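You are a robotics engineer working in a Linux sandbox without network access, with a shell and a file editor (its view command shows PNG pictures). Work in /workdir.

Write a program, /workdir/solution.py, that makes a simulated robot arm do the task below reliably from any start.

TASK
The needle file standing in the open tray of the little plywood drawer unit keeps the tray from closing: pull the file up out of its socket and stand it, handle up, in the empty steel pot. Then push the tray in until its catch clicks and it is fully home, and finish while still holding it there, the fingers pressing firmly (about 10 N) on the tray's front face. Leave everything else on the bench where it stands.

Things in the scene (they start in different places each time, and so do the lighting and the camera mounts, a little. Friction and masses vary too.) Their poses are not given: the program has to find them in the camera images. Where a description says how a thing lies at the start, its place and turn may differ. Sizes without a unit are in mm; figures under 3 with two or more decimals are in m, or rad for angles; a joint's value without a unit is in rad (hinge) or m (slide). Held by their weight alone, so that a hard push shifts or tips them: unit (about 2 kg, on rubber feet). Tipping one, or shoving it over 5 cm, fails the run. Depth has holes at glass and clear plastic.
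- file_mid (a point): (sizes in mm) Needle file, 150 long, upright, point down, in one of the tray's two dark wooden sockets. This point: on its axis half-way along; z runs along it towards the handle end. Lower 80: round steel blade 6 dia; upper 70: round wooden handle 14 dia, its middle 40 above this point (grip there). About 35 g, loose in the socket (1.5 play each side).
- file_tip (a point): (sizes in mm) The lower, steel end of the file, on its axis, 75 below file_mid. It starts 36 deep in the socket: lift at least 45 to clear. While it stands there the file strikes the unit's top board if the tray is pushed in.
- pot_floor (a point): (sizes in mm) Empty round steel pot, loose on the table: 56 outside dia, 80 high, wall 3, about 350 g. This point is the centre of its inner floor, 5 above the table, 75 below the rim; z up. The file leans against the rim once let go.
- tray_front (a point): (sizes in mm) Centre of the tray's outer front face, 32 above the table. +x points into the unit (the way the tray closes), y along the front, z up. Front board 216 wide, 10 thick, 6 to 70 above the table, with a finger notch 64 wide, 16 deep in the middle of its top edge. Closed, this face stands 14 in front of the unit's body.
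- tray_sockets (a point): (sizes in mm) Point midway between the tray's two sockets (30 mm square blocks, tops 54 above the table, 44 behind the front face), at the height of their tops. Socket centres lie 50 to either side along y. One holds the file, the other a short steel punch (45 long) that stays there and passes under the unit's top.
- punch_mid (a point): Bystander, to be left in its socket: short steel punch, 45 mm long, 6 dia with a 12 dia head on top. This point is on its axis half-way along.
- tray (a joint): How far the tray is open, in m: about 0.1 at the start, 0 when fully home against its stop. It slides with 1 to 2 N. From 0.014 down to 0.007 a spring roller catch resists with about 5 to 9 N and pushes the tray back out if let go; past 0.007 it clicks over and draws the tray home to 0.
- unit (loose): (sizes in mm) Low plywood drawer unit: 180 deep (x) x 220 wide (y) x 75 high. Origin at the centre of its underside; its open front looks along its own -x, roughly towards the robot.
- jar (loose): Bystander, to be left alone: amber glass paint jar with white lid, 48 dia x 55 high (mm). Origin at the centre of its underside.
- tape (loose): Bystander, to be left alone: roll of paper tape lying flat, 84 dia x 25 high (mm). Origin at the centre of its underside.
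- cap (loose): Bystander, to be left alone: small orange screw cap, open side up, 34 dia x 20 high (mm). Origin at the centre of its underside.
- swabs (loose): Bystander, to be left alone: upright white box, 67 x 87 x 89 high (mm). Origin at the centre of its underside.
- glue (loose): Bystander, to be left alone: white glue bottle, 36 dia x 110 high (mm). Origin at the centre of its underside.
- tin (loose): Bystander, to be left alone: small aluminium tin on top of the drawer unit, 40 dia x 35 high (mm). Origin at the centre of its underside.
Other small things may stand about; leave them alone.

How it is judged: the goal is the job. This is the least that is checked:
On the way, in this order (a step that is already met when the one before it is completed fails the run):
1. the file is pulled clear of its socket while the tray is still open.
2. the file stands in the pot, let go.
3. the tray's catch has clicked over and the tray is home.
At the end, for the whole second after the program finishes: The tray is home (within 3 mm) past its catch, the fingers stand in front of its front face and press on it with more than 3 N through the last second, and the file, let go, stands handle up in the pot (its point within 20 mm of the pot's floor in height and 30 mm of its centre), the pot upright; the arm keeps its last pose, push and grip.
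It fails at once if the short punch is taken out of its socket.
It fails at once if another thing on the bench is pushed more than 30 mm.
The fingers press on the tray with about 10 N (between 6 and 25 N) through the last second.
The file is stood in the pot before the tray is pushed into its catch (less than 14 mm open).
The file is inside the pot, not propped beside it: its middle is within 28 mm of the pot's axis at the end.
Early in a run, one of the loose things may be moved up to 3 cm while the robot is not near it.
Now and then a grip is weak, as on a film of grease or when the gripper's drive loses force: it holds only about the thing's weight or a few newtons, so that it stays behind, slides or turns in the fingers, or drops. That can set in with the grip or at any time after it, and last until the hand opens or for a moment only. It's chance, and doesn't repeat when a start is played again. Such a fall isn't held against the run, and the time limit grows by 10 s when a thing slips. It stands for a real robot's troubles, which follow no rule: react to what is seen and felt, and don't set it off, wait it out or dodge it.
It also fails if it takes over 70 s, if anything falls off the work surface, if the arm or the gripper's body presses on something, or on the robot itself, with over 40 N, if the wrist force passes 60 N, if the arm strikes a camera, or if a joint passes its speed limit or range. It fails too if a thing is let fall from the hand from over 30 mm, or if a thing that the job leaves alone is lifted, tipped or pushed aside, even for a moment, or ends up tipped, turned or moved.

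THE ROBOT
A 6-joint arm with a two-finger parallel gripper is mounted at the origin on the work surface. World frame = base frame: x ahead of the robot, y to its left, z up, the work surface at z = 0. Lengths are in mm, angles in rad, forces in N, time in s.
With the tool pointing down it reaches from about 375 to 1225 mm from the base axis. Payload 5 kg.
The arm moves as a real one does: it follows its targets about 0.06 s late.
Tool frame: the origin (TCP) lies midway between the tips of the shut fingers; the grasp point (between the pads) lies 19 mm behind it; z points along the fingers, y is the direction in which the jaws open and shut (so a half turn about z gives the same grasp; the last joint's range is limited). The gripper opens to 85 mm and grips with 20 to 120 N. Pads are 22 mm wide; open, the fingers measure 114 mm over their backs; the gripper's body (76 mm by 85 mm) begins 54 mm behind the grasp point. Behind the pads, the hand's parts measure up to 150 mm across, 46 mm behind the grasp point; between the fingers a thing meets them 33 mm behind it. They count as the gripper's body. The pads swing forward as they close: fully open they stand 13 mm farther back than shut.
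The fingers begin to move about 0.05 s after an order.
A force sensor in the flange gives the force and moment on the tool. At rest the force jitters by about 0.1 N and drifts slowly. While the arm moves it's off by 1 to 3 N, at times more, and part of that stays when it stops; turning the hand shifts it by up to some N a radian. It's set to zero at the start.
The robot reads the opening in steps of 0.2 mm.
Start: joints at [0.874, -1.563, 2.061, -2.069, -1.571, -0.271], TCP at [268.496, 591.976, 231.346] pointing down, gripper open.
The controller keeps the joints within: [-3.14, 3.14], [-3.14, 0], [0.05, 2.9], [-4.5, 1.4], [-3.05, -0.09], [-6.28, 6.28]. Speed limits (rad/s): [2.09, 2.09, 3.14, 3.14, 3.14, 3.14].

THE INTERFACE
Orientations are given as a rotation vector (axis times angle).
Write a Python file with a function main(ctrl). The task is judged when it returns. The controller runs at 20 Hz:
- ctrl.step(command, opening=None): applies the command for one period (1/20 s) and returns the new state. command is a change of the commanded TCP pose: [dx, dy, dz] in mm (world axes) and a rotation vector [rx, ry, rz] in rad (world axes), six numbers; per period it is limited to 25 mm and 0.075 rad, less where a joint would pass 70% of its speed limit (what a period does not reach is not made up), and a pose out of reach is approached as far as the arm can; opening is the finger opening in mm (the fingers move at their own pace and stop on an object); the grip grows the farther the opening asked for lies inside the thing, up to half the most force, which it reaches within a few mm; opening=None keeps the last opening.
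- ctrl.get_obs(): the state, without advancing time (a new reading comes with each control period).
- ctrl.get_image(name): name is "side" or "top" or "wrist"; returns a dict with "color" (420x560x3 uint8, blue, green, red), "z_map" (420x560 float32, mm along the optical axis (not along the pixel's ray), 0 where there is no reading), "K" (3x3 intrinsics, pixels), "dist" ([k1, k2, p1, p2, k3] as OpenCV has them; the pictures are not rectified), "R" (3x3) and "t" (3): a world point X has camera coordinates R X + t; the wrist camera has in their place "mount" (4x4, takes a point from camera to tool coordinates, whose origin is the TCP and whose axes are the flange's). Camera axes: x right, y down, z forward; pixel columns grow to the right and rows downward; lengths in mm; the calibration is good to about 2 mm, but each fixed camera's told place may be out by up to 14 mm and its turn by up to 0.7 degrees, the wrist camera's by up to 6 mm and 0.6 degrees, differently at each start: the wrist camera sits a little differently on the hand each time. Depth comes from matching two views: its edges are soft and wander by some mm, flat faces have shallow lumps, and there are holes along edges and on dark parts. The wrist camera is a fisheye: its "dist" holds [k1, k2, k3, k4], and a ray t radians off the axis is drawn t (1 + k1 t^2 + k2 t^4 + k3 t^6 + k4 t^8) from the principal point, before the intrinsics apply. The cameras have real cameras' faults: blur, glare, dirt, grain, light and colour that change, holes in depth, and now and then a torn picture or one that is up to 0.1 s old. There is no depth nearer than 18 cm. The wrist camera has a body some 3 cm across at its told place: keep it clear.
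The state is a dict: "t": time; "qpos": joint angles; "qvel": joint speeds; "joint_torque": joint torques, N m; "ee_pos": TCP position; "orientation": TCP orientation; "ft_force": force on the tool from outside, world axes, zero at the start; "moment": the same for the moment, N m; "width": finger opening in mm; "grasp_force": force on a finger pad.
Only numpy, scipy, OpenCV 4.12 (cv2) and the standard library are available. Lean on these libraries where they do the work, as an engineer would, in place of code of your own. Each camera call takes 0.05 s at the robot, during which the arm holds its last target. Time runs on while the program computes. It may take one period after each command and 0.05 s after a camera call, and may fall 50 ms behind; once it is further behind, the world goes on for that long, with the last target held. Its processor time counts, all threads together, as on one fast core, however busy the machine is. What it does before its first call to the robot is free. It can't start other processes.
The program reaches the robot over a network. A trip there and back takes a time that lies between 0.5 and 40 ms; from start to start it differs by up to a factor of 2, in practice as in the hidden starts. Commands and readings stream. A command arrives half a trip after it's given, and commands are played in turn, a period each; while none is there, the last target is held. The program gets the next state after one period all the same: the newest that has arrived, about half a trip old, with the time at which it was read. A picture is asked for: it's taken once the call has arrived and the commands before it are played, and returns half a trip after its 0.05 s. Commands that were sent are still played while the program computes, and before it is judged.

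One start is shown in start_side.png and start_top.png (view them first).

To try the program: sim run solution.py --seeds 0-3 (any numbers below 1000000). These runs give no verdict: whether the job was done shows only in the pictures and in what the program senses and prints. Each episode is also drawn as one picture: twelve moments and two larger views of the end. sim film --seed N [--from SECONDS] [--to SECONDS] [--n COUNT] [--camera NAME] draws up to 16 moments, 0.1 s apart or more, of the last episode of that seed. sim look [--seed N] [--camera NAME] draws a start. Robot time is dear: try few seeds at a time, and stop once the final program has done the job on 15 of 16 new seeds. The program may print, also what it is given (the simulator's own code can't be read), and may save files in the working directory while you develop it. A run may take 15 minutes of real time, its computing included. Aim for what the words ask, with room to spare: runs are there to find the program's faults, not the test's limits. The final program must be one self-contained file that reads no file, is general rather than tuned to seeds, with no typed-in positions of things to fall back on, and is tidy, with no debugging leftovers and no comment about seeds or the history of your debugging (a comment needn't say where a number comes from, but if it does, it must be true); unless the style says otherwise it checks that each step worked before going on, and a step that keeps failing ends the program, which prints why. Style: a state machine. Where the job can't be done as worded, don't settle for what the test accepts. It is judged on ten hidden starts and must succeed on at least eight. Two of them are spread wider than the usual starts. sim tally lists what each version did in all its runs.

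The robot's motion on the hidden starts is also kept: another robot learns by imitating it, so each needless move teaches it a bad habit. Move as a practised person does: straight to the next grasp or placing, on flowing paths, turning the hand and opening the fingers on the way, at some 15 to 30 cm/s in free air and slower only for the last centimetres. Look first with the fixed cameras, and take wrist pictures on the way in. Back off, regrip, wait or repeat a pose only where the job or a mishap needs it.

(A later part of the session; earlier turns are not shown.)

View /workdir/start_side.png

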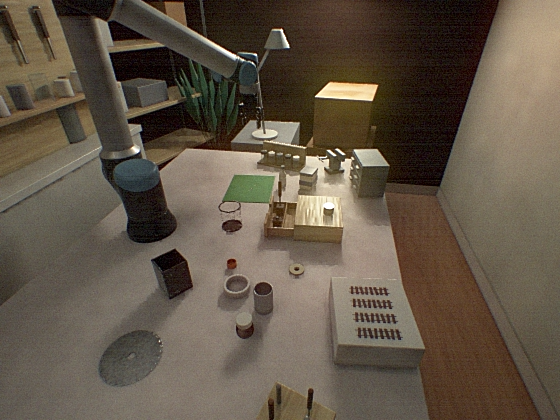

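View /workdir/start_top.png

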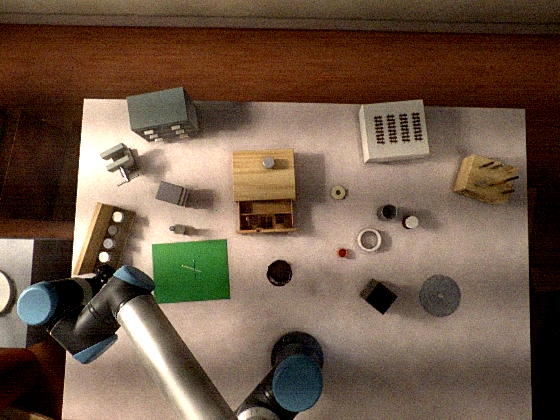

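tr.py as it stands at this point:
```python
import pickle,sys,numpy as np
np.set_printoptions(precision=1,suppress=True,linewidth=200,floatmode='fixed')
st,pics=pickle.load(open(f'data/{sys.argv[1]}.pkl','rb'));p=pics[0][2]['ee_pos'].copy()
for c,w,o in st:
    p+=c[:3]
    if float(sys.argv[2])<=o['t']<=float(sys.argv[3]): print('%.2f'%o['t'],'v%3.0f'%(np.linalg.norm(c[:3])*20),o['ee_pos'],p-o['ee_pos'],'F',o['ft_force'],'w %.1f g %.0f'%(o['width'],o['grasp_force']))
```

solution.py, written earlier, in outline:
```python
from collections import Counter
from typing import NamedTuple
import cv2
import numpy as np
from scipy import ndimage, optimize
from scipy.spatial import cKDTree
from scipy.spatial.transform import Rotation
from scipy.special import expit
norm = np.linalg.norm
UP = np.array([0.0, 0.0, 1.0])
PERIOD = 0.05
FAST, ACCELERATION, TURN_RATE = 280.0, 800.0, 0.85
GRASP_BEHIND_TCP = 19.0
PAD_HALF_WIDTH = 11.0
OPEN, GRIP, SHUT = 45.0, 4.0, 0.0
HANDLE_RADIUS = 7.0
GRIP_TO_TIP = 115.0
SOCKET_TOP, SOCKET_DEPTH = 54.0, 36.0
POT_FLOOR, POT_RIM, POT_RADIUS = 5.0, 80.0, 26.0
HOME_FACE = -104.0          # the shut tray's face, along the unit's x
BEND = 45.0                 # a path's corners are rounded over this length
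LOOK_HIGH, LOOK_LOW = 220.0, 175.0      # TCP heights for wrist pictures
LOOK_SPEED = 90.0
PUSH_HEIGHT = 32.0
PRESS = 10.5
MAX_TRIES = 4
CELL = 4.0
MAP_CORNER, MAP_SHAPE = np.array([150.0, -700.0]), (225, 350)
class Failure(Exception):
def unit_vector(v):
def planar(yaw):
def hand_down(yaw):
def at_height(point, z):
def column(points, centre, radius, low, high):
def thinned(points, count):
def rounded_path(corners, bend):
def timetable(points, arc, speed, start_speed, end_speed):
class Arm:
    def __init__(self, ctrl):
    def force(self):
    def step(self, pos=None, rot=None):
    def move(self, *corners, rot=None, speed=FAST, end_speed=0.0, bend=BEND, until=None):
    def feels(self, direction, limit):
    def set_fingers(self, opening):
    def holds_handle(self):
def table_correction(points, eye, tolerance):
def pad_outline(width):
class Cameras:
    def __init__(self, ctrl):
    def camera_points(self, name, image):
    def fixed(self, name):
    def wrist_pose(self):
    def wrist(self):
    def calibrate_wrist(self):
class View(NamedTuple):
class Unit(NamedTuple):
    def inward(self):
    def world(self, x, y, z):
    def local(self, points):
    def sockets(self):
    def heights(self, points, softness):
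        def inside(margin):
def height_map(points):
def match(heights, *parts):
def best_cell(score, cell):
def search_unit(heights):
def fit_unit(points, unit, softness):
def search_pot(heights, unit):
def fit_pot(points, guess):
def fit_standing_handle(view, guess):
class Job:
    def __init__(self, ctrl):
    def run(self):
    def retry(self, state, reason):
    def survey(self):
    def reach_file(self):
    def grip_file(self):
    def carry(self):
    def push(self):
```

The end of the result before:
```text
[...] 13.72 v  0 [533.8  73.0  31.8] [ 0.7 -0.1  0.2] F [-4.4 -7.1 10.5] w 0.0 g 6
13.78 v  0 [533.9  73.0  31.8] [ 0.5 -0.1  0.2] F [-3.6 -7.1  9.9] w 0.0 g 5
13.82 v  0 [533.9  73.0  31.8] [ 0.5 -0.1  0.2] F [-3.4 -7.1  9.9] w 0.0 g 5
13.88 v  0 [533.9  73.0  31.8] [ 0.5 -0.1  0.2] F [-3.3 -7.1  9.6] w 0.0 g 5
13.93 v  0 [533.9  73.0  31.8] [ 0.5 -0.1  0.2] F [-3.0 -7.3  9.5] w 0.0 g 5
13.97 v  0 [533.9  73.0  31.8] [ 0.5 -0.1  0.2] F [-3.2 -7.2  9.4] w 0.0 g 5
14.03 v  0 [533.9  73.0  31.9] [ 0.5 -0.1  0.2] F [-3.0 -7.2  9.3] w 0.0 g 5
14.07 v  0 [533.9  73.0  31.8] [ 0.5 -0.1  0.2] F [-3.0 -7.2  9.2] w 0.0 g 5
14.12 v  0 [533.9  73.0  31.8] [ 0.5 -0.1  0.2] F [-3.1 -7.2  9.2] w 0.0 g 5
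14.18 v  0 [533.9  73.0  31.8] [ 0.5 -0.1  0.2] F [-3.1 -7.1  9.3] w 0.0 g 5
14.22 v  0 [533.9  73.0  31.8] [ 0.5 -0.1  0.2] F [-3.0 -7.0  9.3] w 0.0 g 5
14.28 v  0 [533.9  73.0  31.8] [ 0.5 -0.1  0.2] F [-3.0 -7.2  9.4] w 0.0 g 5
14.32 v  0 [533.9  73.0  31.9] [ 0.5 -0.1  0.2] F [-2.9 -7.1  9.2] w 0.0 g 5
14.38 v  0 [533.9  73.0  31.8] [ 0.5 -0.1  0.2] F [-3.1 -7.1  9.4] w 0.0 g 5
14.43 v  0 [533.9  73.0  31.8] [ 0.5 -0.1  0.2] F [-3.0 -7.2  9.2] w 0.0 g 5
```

```bash
cd /workdir; python3 tr.py r1 6.9 7.5; python3 tr.py r1 10.7 13|cut -c1-100; python3 tr.py r2 12.8 13.9; cat > vw.py <<'E'
from solution import *
import pickle,sys
np.set_printoptions(precision=1,suppress=True,linewidth=200)
class C:
    def get_obs(s): return s.p[2]
    def get_image(s,n): return s.p[1]
def load(f):
    st,pics=pickle.load(open(f'data/{f}.pkl','rb'));c=C();c.p=pics[0];cam=Cameras(c);cam.calibrate_wrist();out=[]
    for p in pics[1:]:
        c.p=p;out.append((p,cam.wrist() if p[0]=='wrist' else cam.fixed(p[0])))
    return out
if __name__=='__main__':
  rows=[]
  for f in sys.argv[1:]:
    f,_,sel=f.partition(':');r=[];W=[x for x in load(f) if x[0][0]=='wrist'];print([round(x[0][2]['t'],1) for x in W])
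    for k in (map(int,sel.split(',')) if sel else range(4)):
        (n,i,o,b),v=W[k]
        z=i['z_map'];c=cv2.applyColorMap(np.clip((z-170)/260*255,0,255).astype('u1'),cv2.COLORMAP_TURBO);c[z==0]=0
        L=v.points-np.r_[v.tcp[:2],0];L=L[(abs(L[:,:2])<60).all(1)&(L[:,2]>-5)&(L[:,2]<180)];im=np.zeros((300,440,3),'u1')
        im[(290-L[:,2]*1.6).astype(int),(110+L[:,0]*1.6).astype(int)]=255;im[(290-L[:,2]*1.6).astype(int),(330-L[:,1]*1.6).astype(int)]=255
        r.append(np.vstack([cv2.resize(x[140:280,150:370],None,fx=2,fy=2) for x in (i['color'],c)]+[im]))
    rows.append(np.hstack(r))
  cv2.imwrite('v.png',np.vstack(rows))
E
python3 vw.py r0 r1
```

View /workdir/v.png

View /workdir/pics/film_20_0.png

```text
6.91 v 24 [ 660.6 -208.8  109.5] [ 0.1 -0.1 -1.2] F [-4.7 -0.9 -0.5] w 12.6 g 58
6.96 v 24 [ 660.7 -208.9  108.5] [ 0.0 -0.0 -1.3] F [-4.8 -0.4  0.1] w 12.6 g 58
7.01 v 24 [ 660.7 -208.9  107.3] [ 0.0 -0.0 -1.4] F [-4.4 -1.1 -0.1] w 12.6 g 58
7.06 v 24 [ 660.7 -208.9  106.1] [ 0.0 -0.0 -1.4] F [-4.1 -1.2 -0.5] w 12.6 g 58
7.11 v 24 [ 660.7 -208.9  104.9] [ 0.0 -0.0 -1.4] F [-4.7 -0.3  0.1] w 12.6 g 58
7.16 v 24 [ 660.7 -208.9  103.7] [ 0.0 -0.0 -1.4] F [-4.8 -0.3 -0.4] w 12.6 g 58
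7.21 v 24 [ 660.7 -208.9  102.5] [ 0.0 -0.0 -1.4] F [-4.8 -1.2 -0.5] w 12.6 g 58
7.26 v 24 [ 660.7 -208.9  101.2] [ 0.0 -0.0 -1.4] F [-4.6 -1.3 -0.4] w 12.6 g 58
7.31 v 24 [ 661.0 -209.1  100.4] [-0.3  0.2 -1.8] F [-6.7  0.6 18.5] w 12.6 g 60
7.36 v  0 [ 661.5 -209.4  100.1] [-0.8  0.5 -1.5] F [-8.6  2.1 26.6] w 12.6 g 62
7.41 v  0 [ 661.4 -209.3   99.6] [-0.7  0.4 -1.0] F [-4.9 -1.5 -0.0] w 17.3 g 0
7.46 v  0 [ 660.9 -209.0   98.9] [-0.2  0.1 -0.3] F [-4.7 -0.9  0.3] w 24.7 g 0
10.72 v 93 [502.3  64.2  33.6] [ 5.2  1.6 -1.5] F [-5.5 -1.4 -1.3] w 0.0 g 0
10.78 v 58 [506.2  65.4  32.2] [ 4.1  1.2 -0.2] F [-4.9 -0.1 -0.5] w 0.0 g 0
10.82 v 60 [509.6  66.5  31.8] [3.6 1.2 0.2] F [-5.0  0.1  0.1] w 0.0 g 0
10.88 v 95 [512.6  67.6  31.8] [5.0 1.7 0.2] F [-7.4 -2.5  0.8] w 0.0 g 1
10.93 v100 [516.6  68.9  31.8] [5.7 1.9 0.2] F [-6.1 -2.7 -0.0] w 0.0 g 1
10.97 v100 [521.2  70.5  31.8] [5.9 2.0 0.2] F [-5.6 -2.7 -0.0] w 0.0 g 1
11.03 v100 [526.0  72.1  31.9] [5.8 2.0 0.1] F [-6.9 -3.2 -1.0] w 0.0 g 1
11.07 v100 [530.7  73.7  31.9] [5.8 2.0 0.1] F [-7.0 -3.0 -0.0] w 0.0 g 1
11.12 v100 [535.5  75.4  31.9] [5.8 2.0 0.1] F [-5.7 -2.9 -1.5] w 0.0 g 1
11.18 v100 [540.2  77.0  31.9] [5.8 2.0 0.1] F [-6.3 -3.5 -0.4] w 0.0 g 1
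11.22 v100 [545.0  78.6  31.9] [5.8 2.0 0.1] F [-6.0 -2.7 -0.6] w 0.0 g 1
11.28 v100 [549.7  80.2  31.9] [5.7 2.0 0.1] F [-5.6 -2.6 -0.5] w 0.0 g 1
11.32 v100 [554.5  81.8  31.9] [5.7 2.0 0.1] F [-6.1 -2.0 -0.4] w 0.0 g 1
11.38 v100 [559.2  83.5  31.9] [5.7 2.0 0.1] F [-5.3 -3.0  0.2] w 0.0 g 1
11.43 v100 [564.0  85.1  31.9] [5.7 2.1 0.1] F [-5.7 -3.5 -1.2] w 0.0 g 1
11.47 v100 [568.7  86.7  31.9] [5.7 2.1 0.1] F [-5.3 -3.8 -1.0] w 0.0 g 1
11.53 v100 [573.4  88.3  31.9] [5.7 2.1 0.1] F [-5.5 -4.5 -0.6] w 0.0 g 1
11.57 v100 [578.2  90.0  32.0] [5.7 2.1 0.0] F [-6.1 -3.5  0.1] w 0.0 g 1
11.62 v 84 [582.9  91.6  32.0] [ 5.0  1.8 -0.0] F [-5.6 -3.8 -0.0] w 0.0 g 1
11.68 v 45 [586.9  92.9  32.0] [ 3.1  1.2 -0.1] F [-4.9 -3.1 -0.5] w 0.0 g 1
11.72 v 25 [589.6  93.8  32.0] [ 1.6  0.7 -0.0] F [-4.8 -3.1  0.3] w 0.0 g 1
11.78 v 25 [591.1  94.4  32.0] [ 1.3  0.6 -0.0] F [-5.3 -2.3  0.4] w 0.0 g 1
11.82 v 25 [592.2  94.8  32.0] [ 1.3  0.6 -0.0] F [-5.6 -2.5  0.9] w 0.0 g 1
11.88 v 25 [593.1  95.2  31.9] [1.7 0.6 0.1] F [-14.1  -6.4   8.6] w 0.0 g 5
11.93 v 25 [594.3  95.5  31.9] [1.7 0.7 0.1] F [-11.8  -5.6   7.4] w 0.0 g 4
11.97 v 25 [595.5  95.9  31.9] [1.7 0.7 0.1] F [-10.7  -6.0   5.9] w 0.0 g 4
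12.03 v 25 [596.7  96.3  32.0] [1.7 0.7 0.0] F [-8.9 -5.2  4.4] w 0.0 g 3
12.07 v 25 [598.0  96.8  32.0] [1.6 0.7 0.0] F [-8.0 -4.3  3.0] w 0.0 g 2
12.12 v 25 [599.2  97.2  32.0] [1.5 0.7 0.0] F [-6.9 -4.1  2.2] w 0.0 g 2
12.18 v 25 [600.5  97.6  32.0] [1.5 0.7 0.0] F [-6.7 -3.5  1.6] w 0.0 g 1
12.22 v 25 [601.7  98.1  32.0] [ 1.5  0.6 -0.0] F [-5.9 -2.4  1.5] w 0.0 g 1
12.28 v 25 [602.9  98.5  32.0] [ 1.4  0.6 -0.0] F [-5.0 -1.5  0.0] w 0.0 g 0
12.32 v 17 [604.1  99.0  32.0] [ 1.0  0.4 -0.0] F [-4.0 -1.3 -0.1] w 0.0 g 0
12.38 v  8 [605.0  99.3  32.0] [ 0.5  0.2 -0.0] F [-4.5 -1.3 -0.1] w 0.0 g 0
12.43 v  8 [605.5  99.5  32.0] [ 0.4  0.2 -0.0] F [-4.7 -1.2  0.4] w 0.0 g 0
12.47 v  8 [605.8  99.6  32.0] [0.5 0.2 0.0] F [-9.5 -3.0  3.2] w 0.0 g 3
12.53 v  8 [605.9  99.6  31.9] [0.7 0.2 0.1] F [-15.9  -5.3  10.3] w 0.0 g 6
12.57 v  0 [606.0  99.7  31.9] [0.6 0.2 0.1] F [-15.8  -4.8  11.3] w 0.0 g 6
12.62 v  0 [606.1  99.7  31.9] [0.5 0.2 0.1] F [-15.7  -4.9  10.3] w 0.0 g 6
12.68 v  0 [606.1  99.7  31.9] [0.5 0.2 0.1] F [-15.4  -4.9  10.3] w 0.0 g 6
12.72 v  0 [606.1  99.7  31.9] [0.5 0.2 0.1] F [-15.4  -4.9   9.9] w 0.0 g 6
12.78 v  0 [606.1  99.7  31.9] [0.5 0.2 0.1] F [-15.3  -4.8   9.8] w 0.0 g 6
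12.82 v  0 [606.1  99.7  31.9] [0.5 0.2 0.1] F [-15.4  -4.6   9.9] w 0.0 g 6
12.88 v  0 [606.1  99.7  31.9] [0.5 0.1 0.1] F [-15.3  -4.7   9.8] w 0.0 g 6
12.93 v  0 [606.1  99.7  31.9] [0.5 0.2 0.1] F [-15.3  -5.0   9.9] w 0.0 g 6
12.97 v  0 [606.1  99.7  31.9] [0.5 0.2 0.1] F [-15.2  -5.0   9.7] w 0.0 g 6
12.83 v 25 [565.6 181.7  31.9] [ 1.9 -0.3  0.1] F [-9.7  0.2  7.0] w 0.0 g 4
12.88 v 25 [566.9 181.6  31.9] [ 1.9 -0.3  0.1] F [-8.4  0.3  5.4] w 0.0 g 3
12.93 v 25 [568.2 181.4  31.9] [ 1.8 -0.3  0.1] F [-7.3 -0.5  4.2] w 0.0 g 2
12.98 v 25 [569.5 181.3  31.9] [ 1.8 -0.3  0.1] F [-5.8 -0.7  2.8] w 0.0 g 2
13.03 v 25 [570.8 181.1  31.9] [ 1.7 -0.2  0.1] F [-4.8  0.0  1.7] w 0.0 g 1
13.08 v 17 [572.1 181.0  32.0] [ 1.2 -0.2  0.0] F [-3.3 -0.2  0.5] w 0.0 g 1
13.13 v  8 [573.1 180.9  32.0] [ 0.7 -0.1  0.0] F [-2.8 -0.6  0.1] w 0.0 g 0
13.18 v  8 [573.6 180.8  32.0] [ 0.5 -0.1  0.0] F [-2.7 -1.3 -0.3] w 0.0 g 0
13.23 v  8 [574.1 180.7  32.0] [ 0.5 -0.1  0.0] F [-2.7 -1.2 -0.1] w 0.0 g 0
13.28 v  8 [574.5 180.7  32.0] [ 0.5 -0.0  0.0] F [-2.4 -1.0  0.0] w 0.0 g 0
13.33 v  8 [574.9 180.6  32.0] [ 0.4 -0.0 -0.0] F [-2.6 -1.3 -0.1] w 0.0 g 0
13.38 v  8 [575.2 180.6  32.0] [ 0.5 -0.1  0.0] F [-2.5 -1.7 -0.1] w 0.0 g 0
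13.43 v  8 [575.6 180.6  32.0] [ 0.4 -0.0 -0.0] F [-2.7 -1.5 -0.1] w 0.0 g 0
13.48 v  8 [576.0 180.5  32.0] [ 0.5 -0.0 -0.0] F [-2.7 -1.5  0.1] w 0.0 g 0
13.53 v  8 [576.4 180.5  32.0] [ 0.5 -0.0  0.0] F [-5.1 -0.9  1.0] w 0.0 g 1
13.58 v  8 [576.5 180.5  31.9] [ 0.7 -0.1  0.1] F [-12.9  -1.3   9.3] w 0.0 g 5
13.63 v  0 [576.6 180.5  31.8] [ 0.7 -0.1  0.2] F [-17.2  -1.3  14.8] w 0.0 g 8
13.68 v  0 [576.6 180.5  31.8] [ 0.7 -0.1  0.2] F [-17.0  -1.2  14.1] w 0.0 g 7
13.73 v  0 [576.6 180.5  31.9] [ 0.7 -0.1  0.2] F [-16.2  -1.2  13.5] w 0.0 g 7
13.78 v  0 [576.6 180.5  31.8] [ 0.7 -0.1  0.2] F [-15.9  -1.3  12.9] w 0.0 g 7
13.83 v  0 [576.6 180.5  31.8] [ 0.7 -0.1  0.2] F [-15.9  -1.3  13.1] w 0.0 g 7
13.88 v  0 [576.6 180.5  31.8] [ 0.7 -0.1  0.2] F [-15.8  -1.3  12.7] w 0.0 g 7
[2.7, 6.6, 8.8, 11.1]
[3.0, 5.9, 8.2, 9.9]
```

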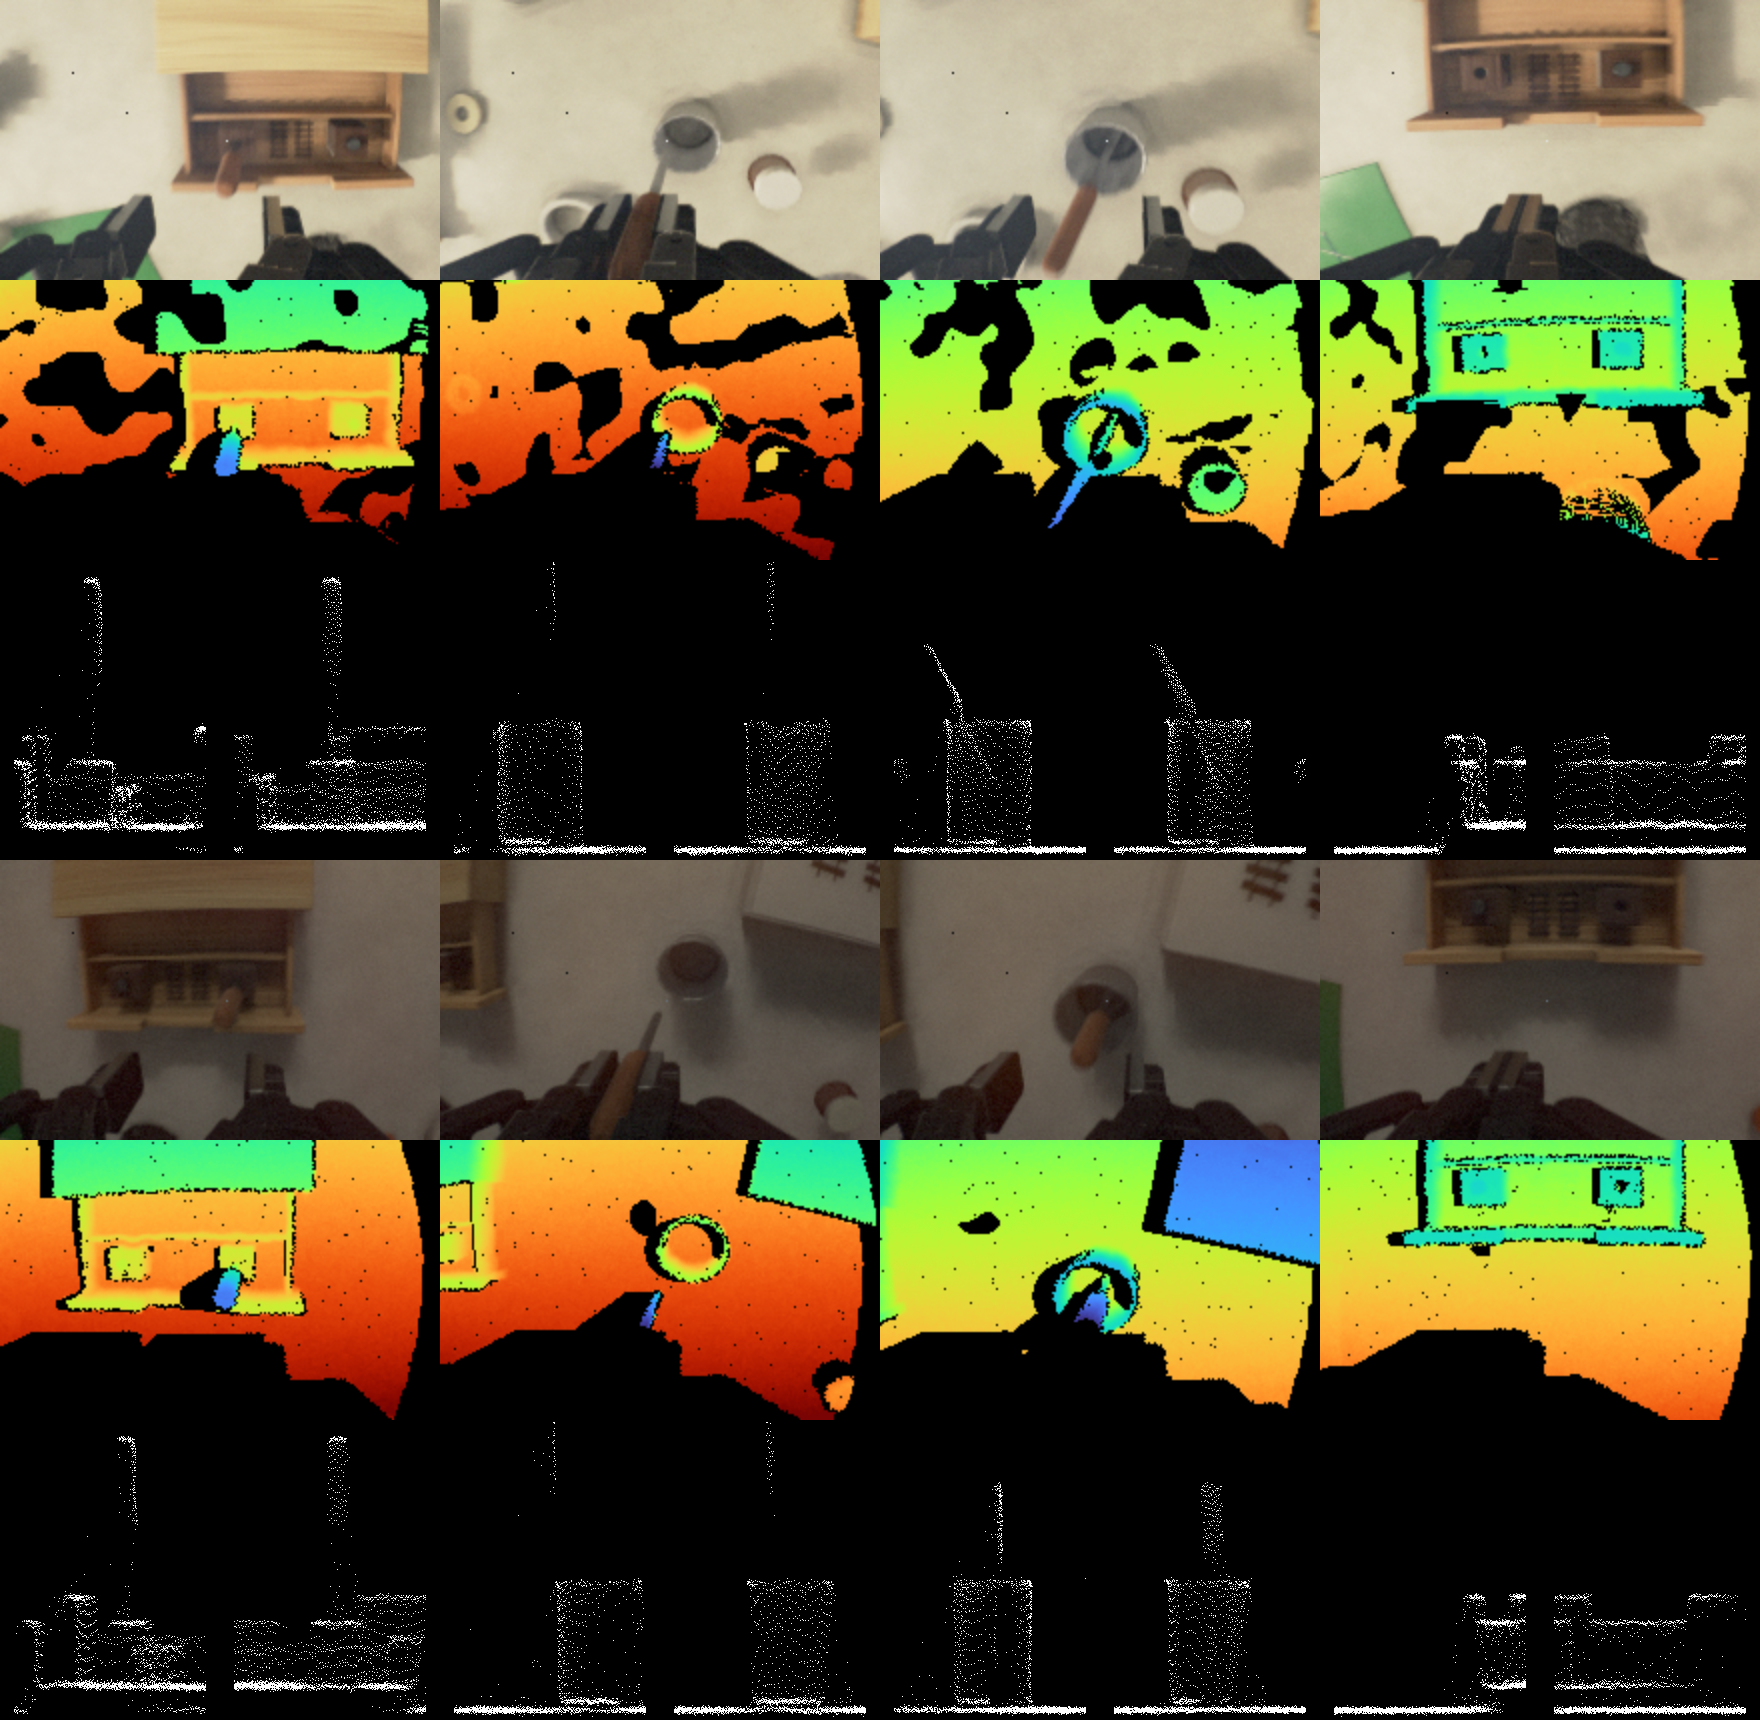

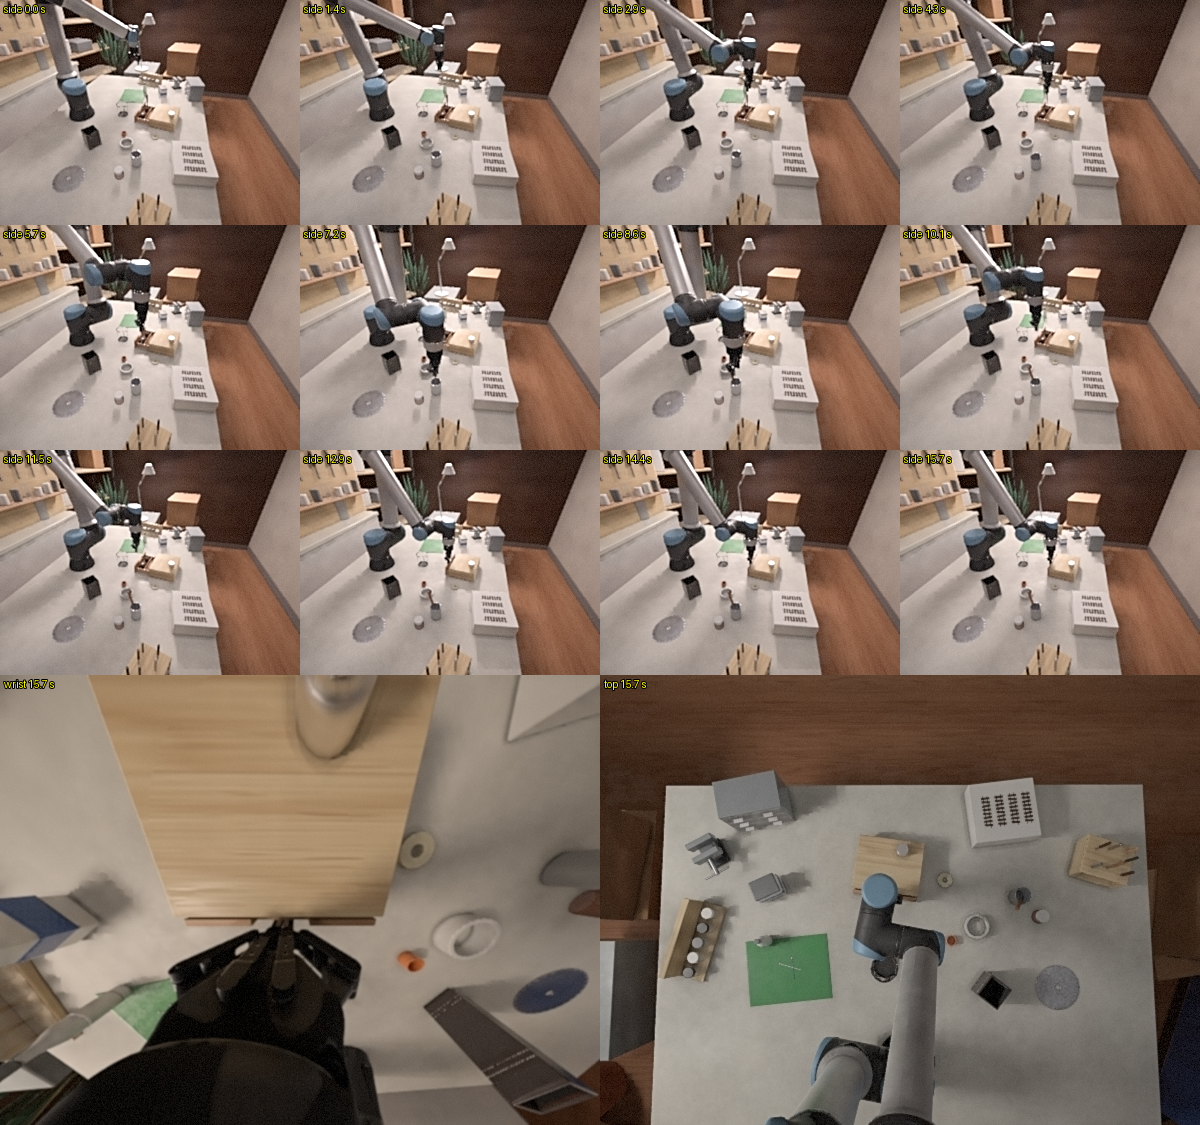

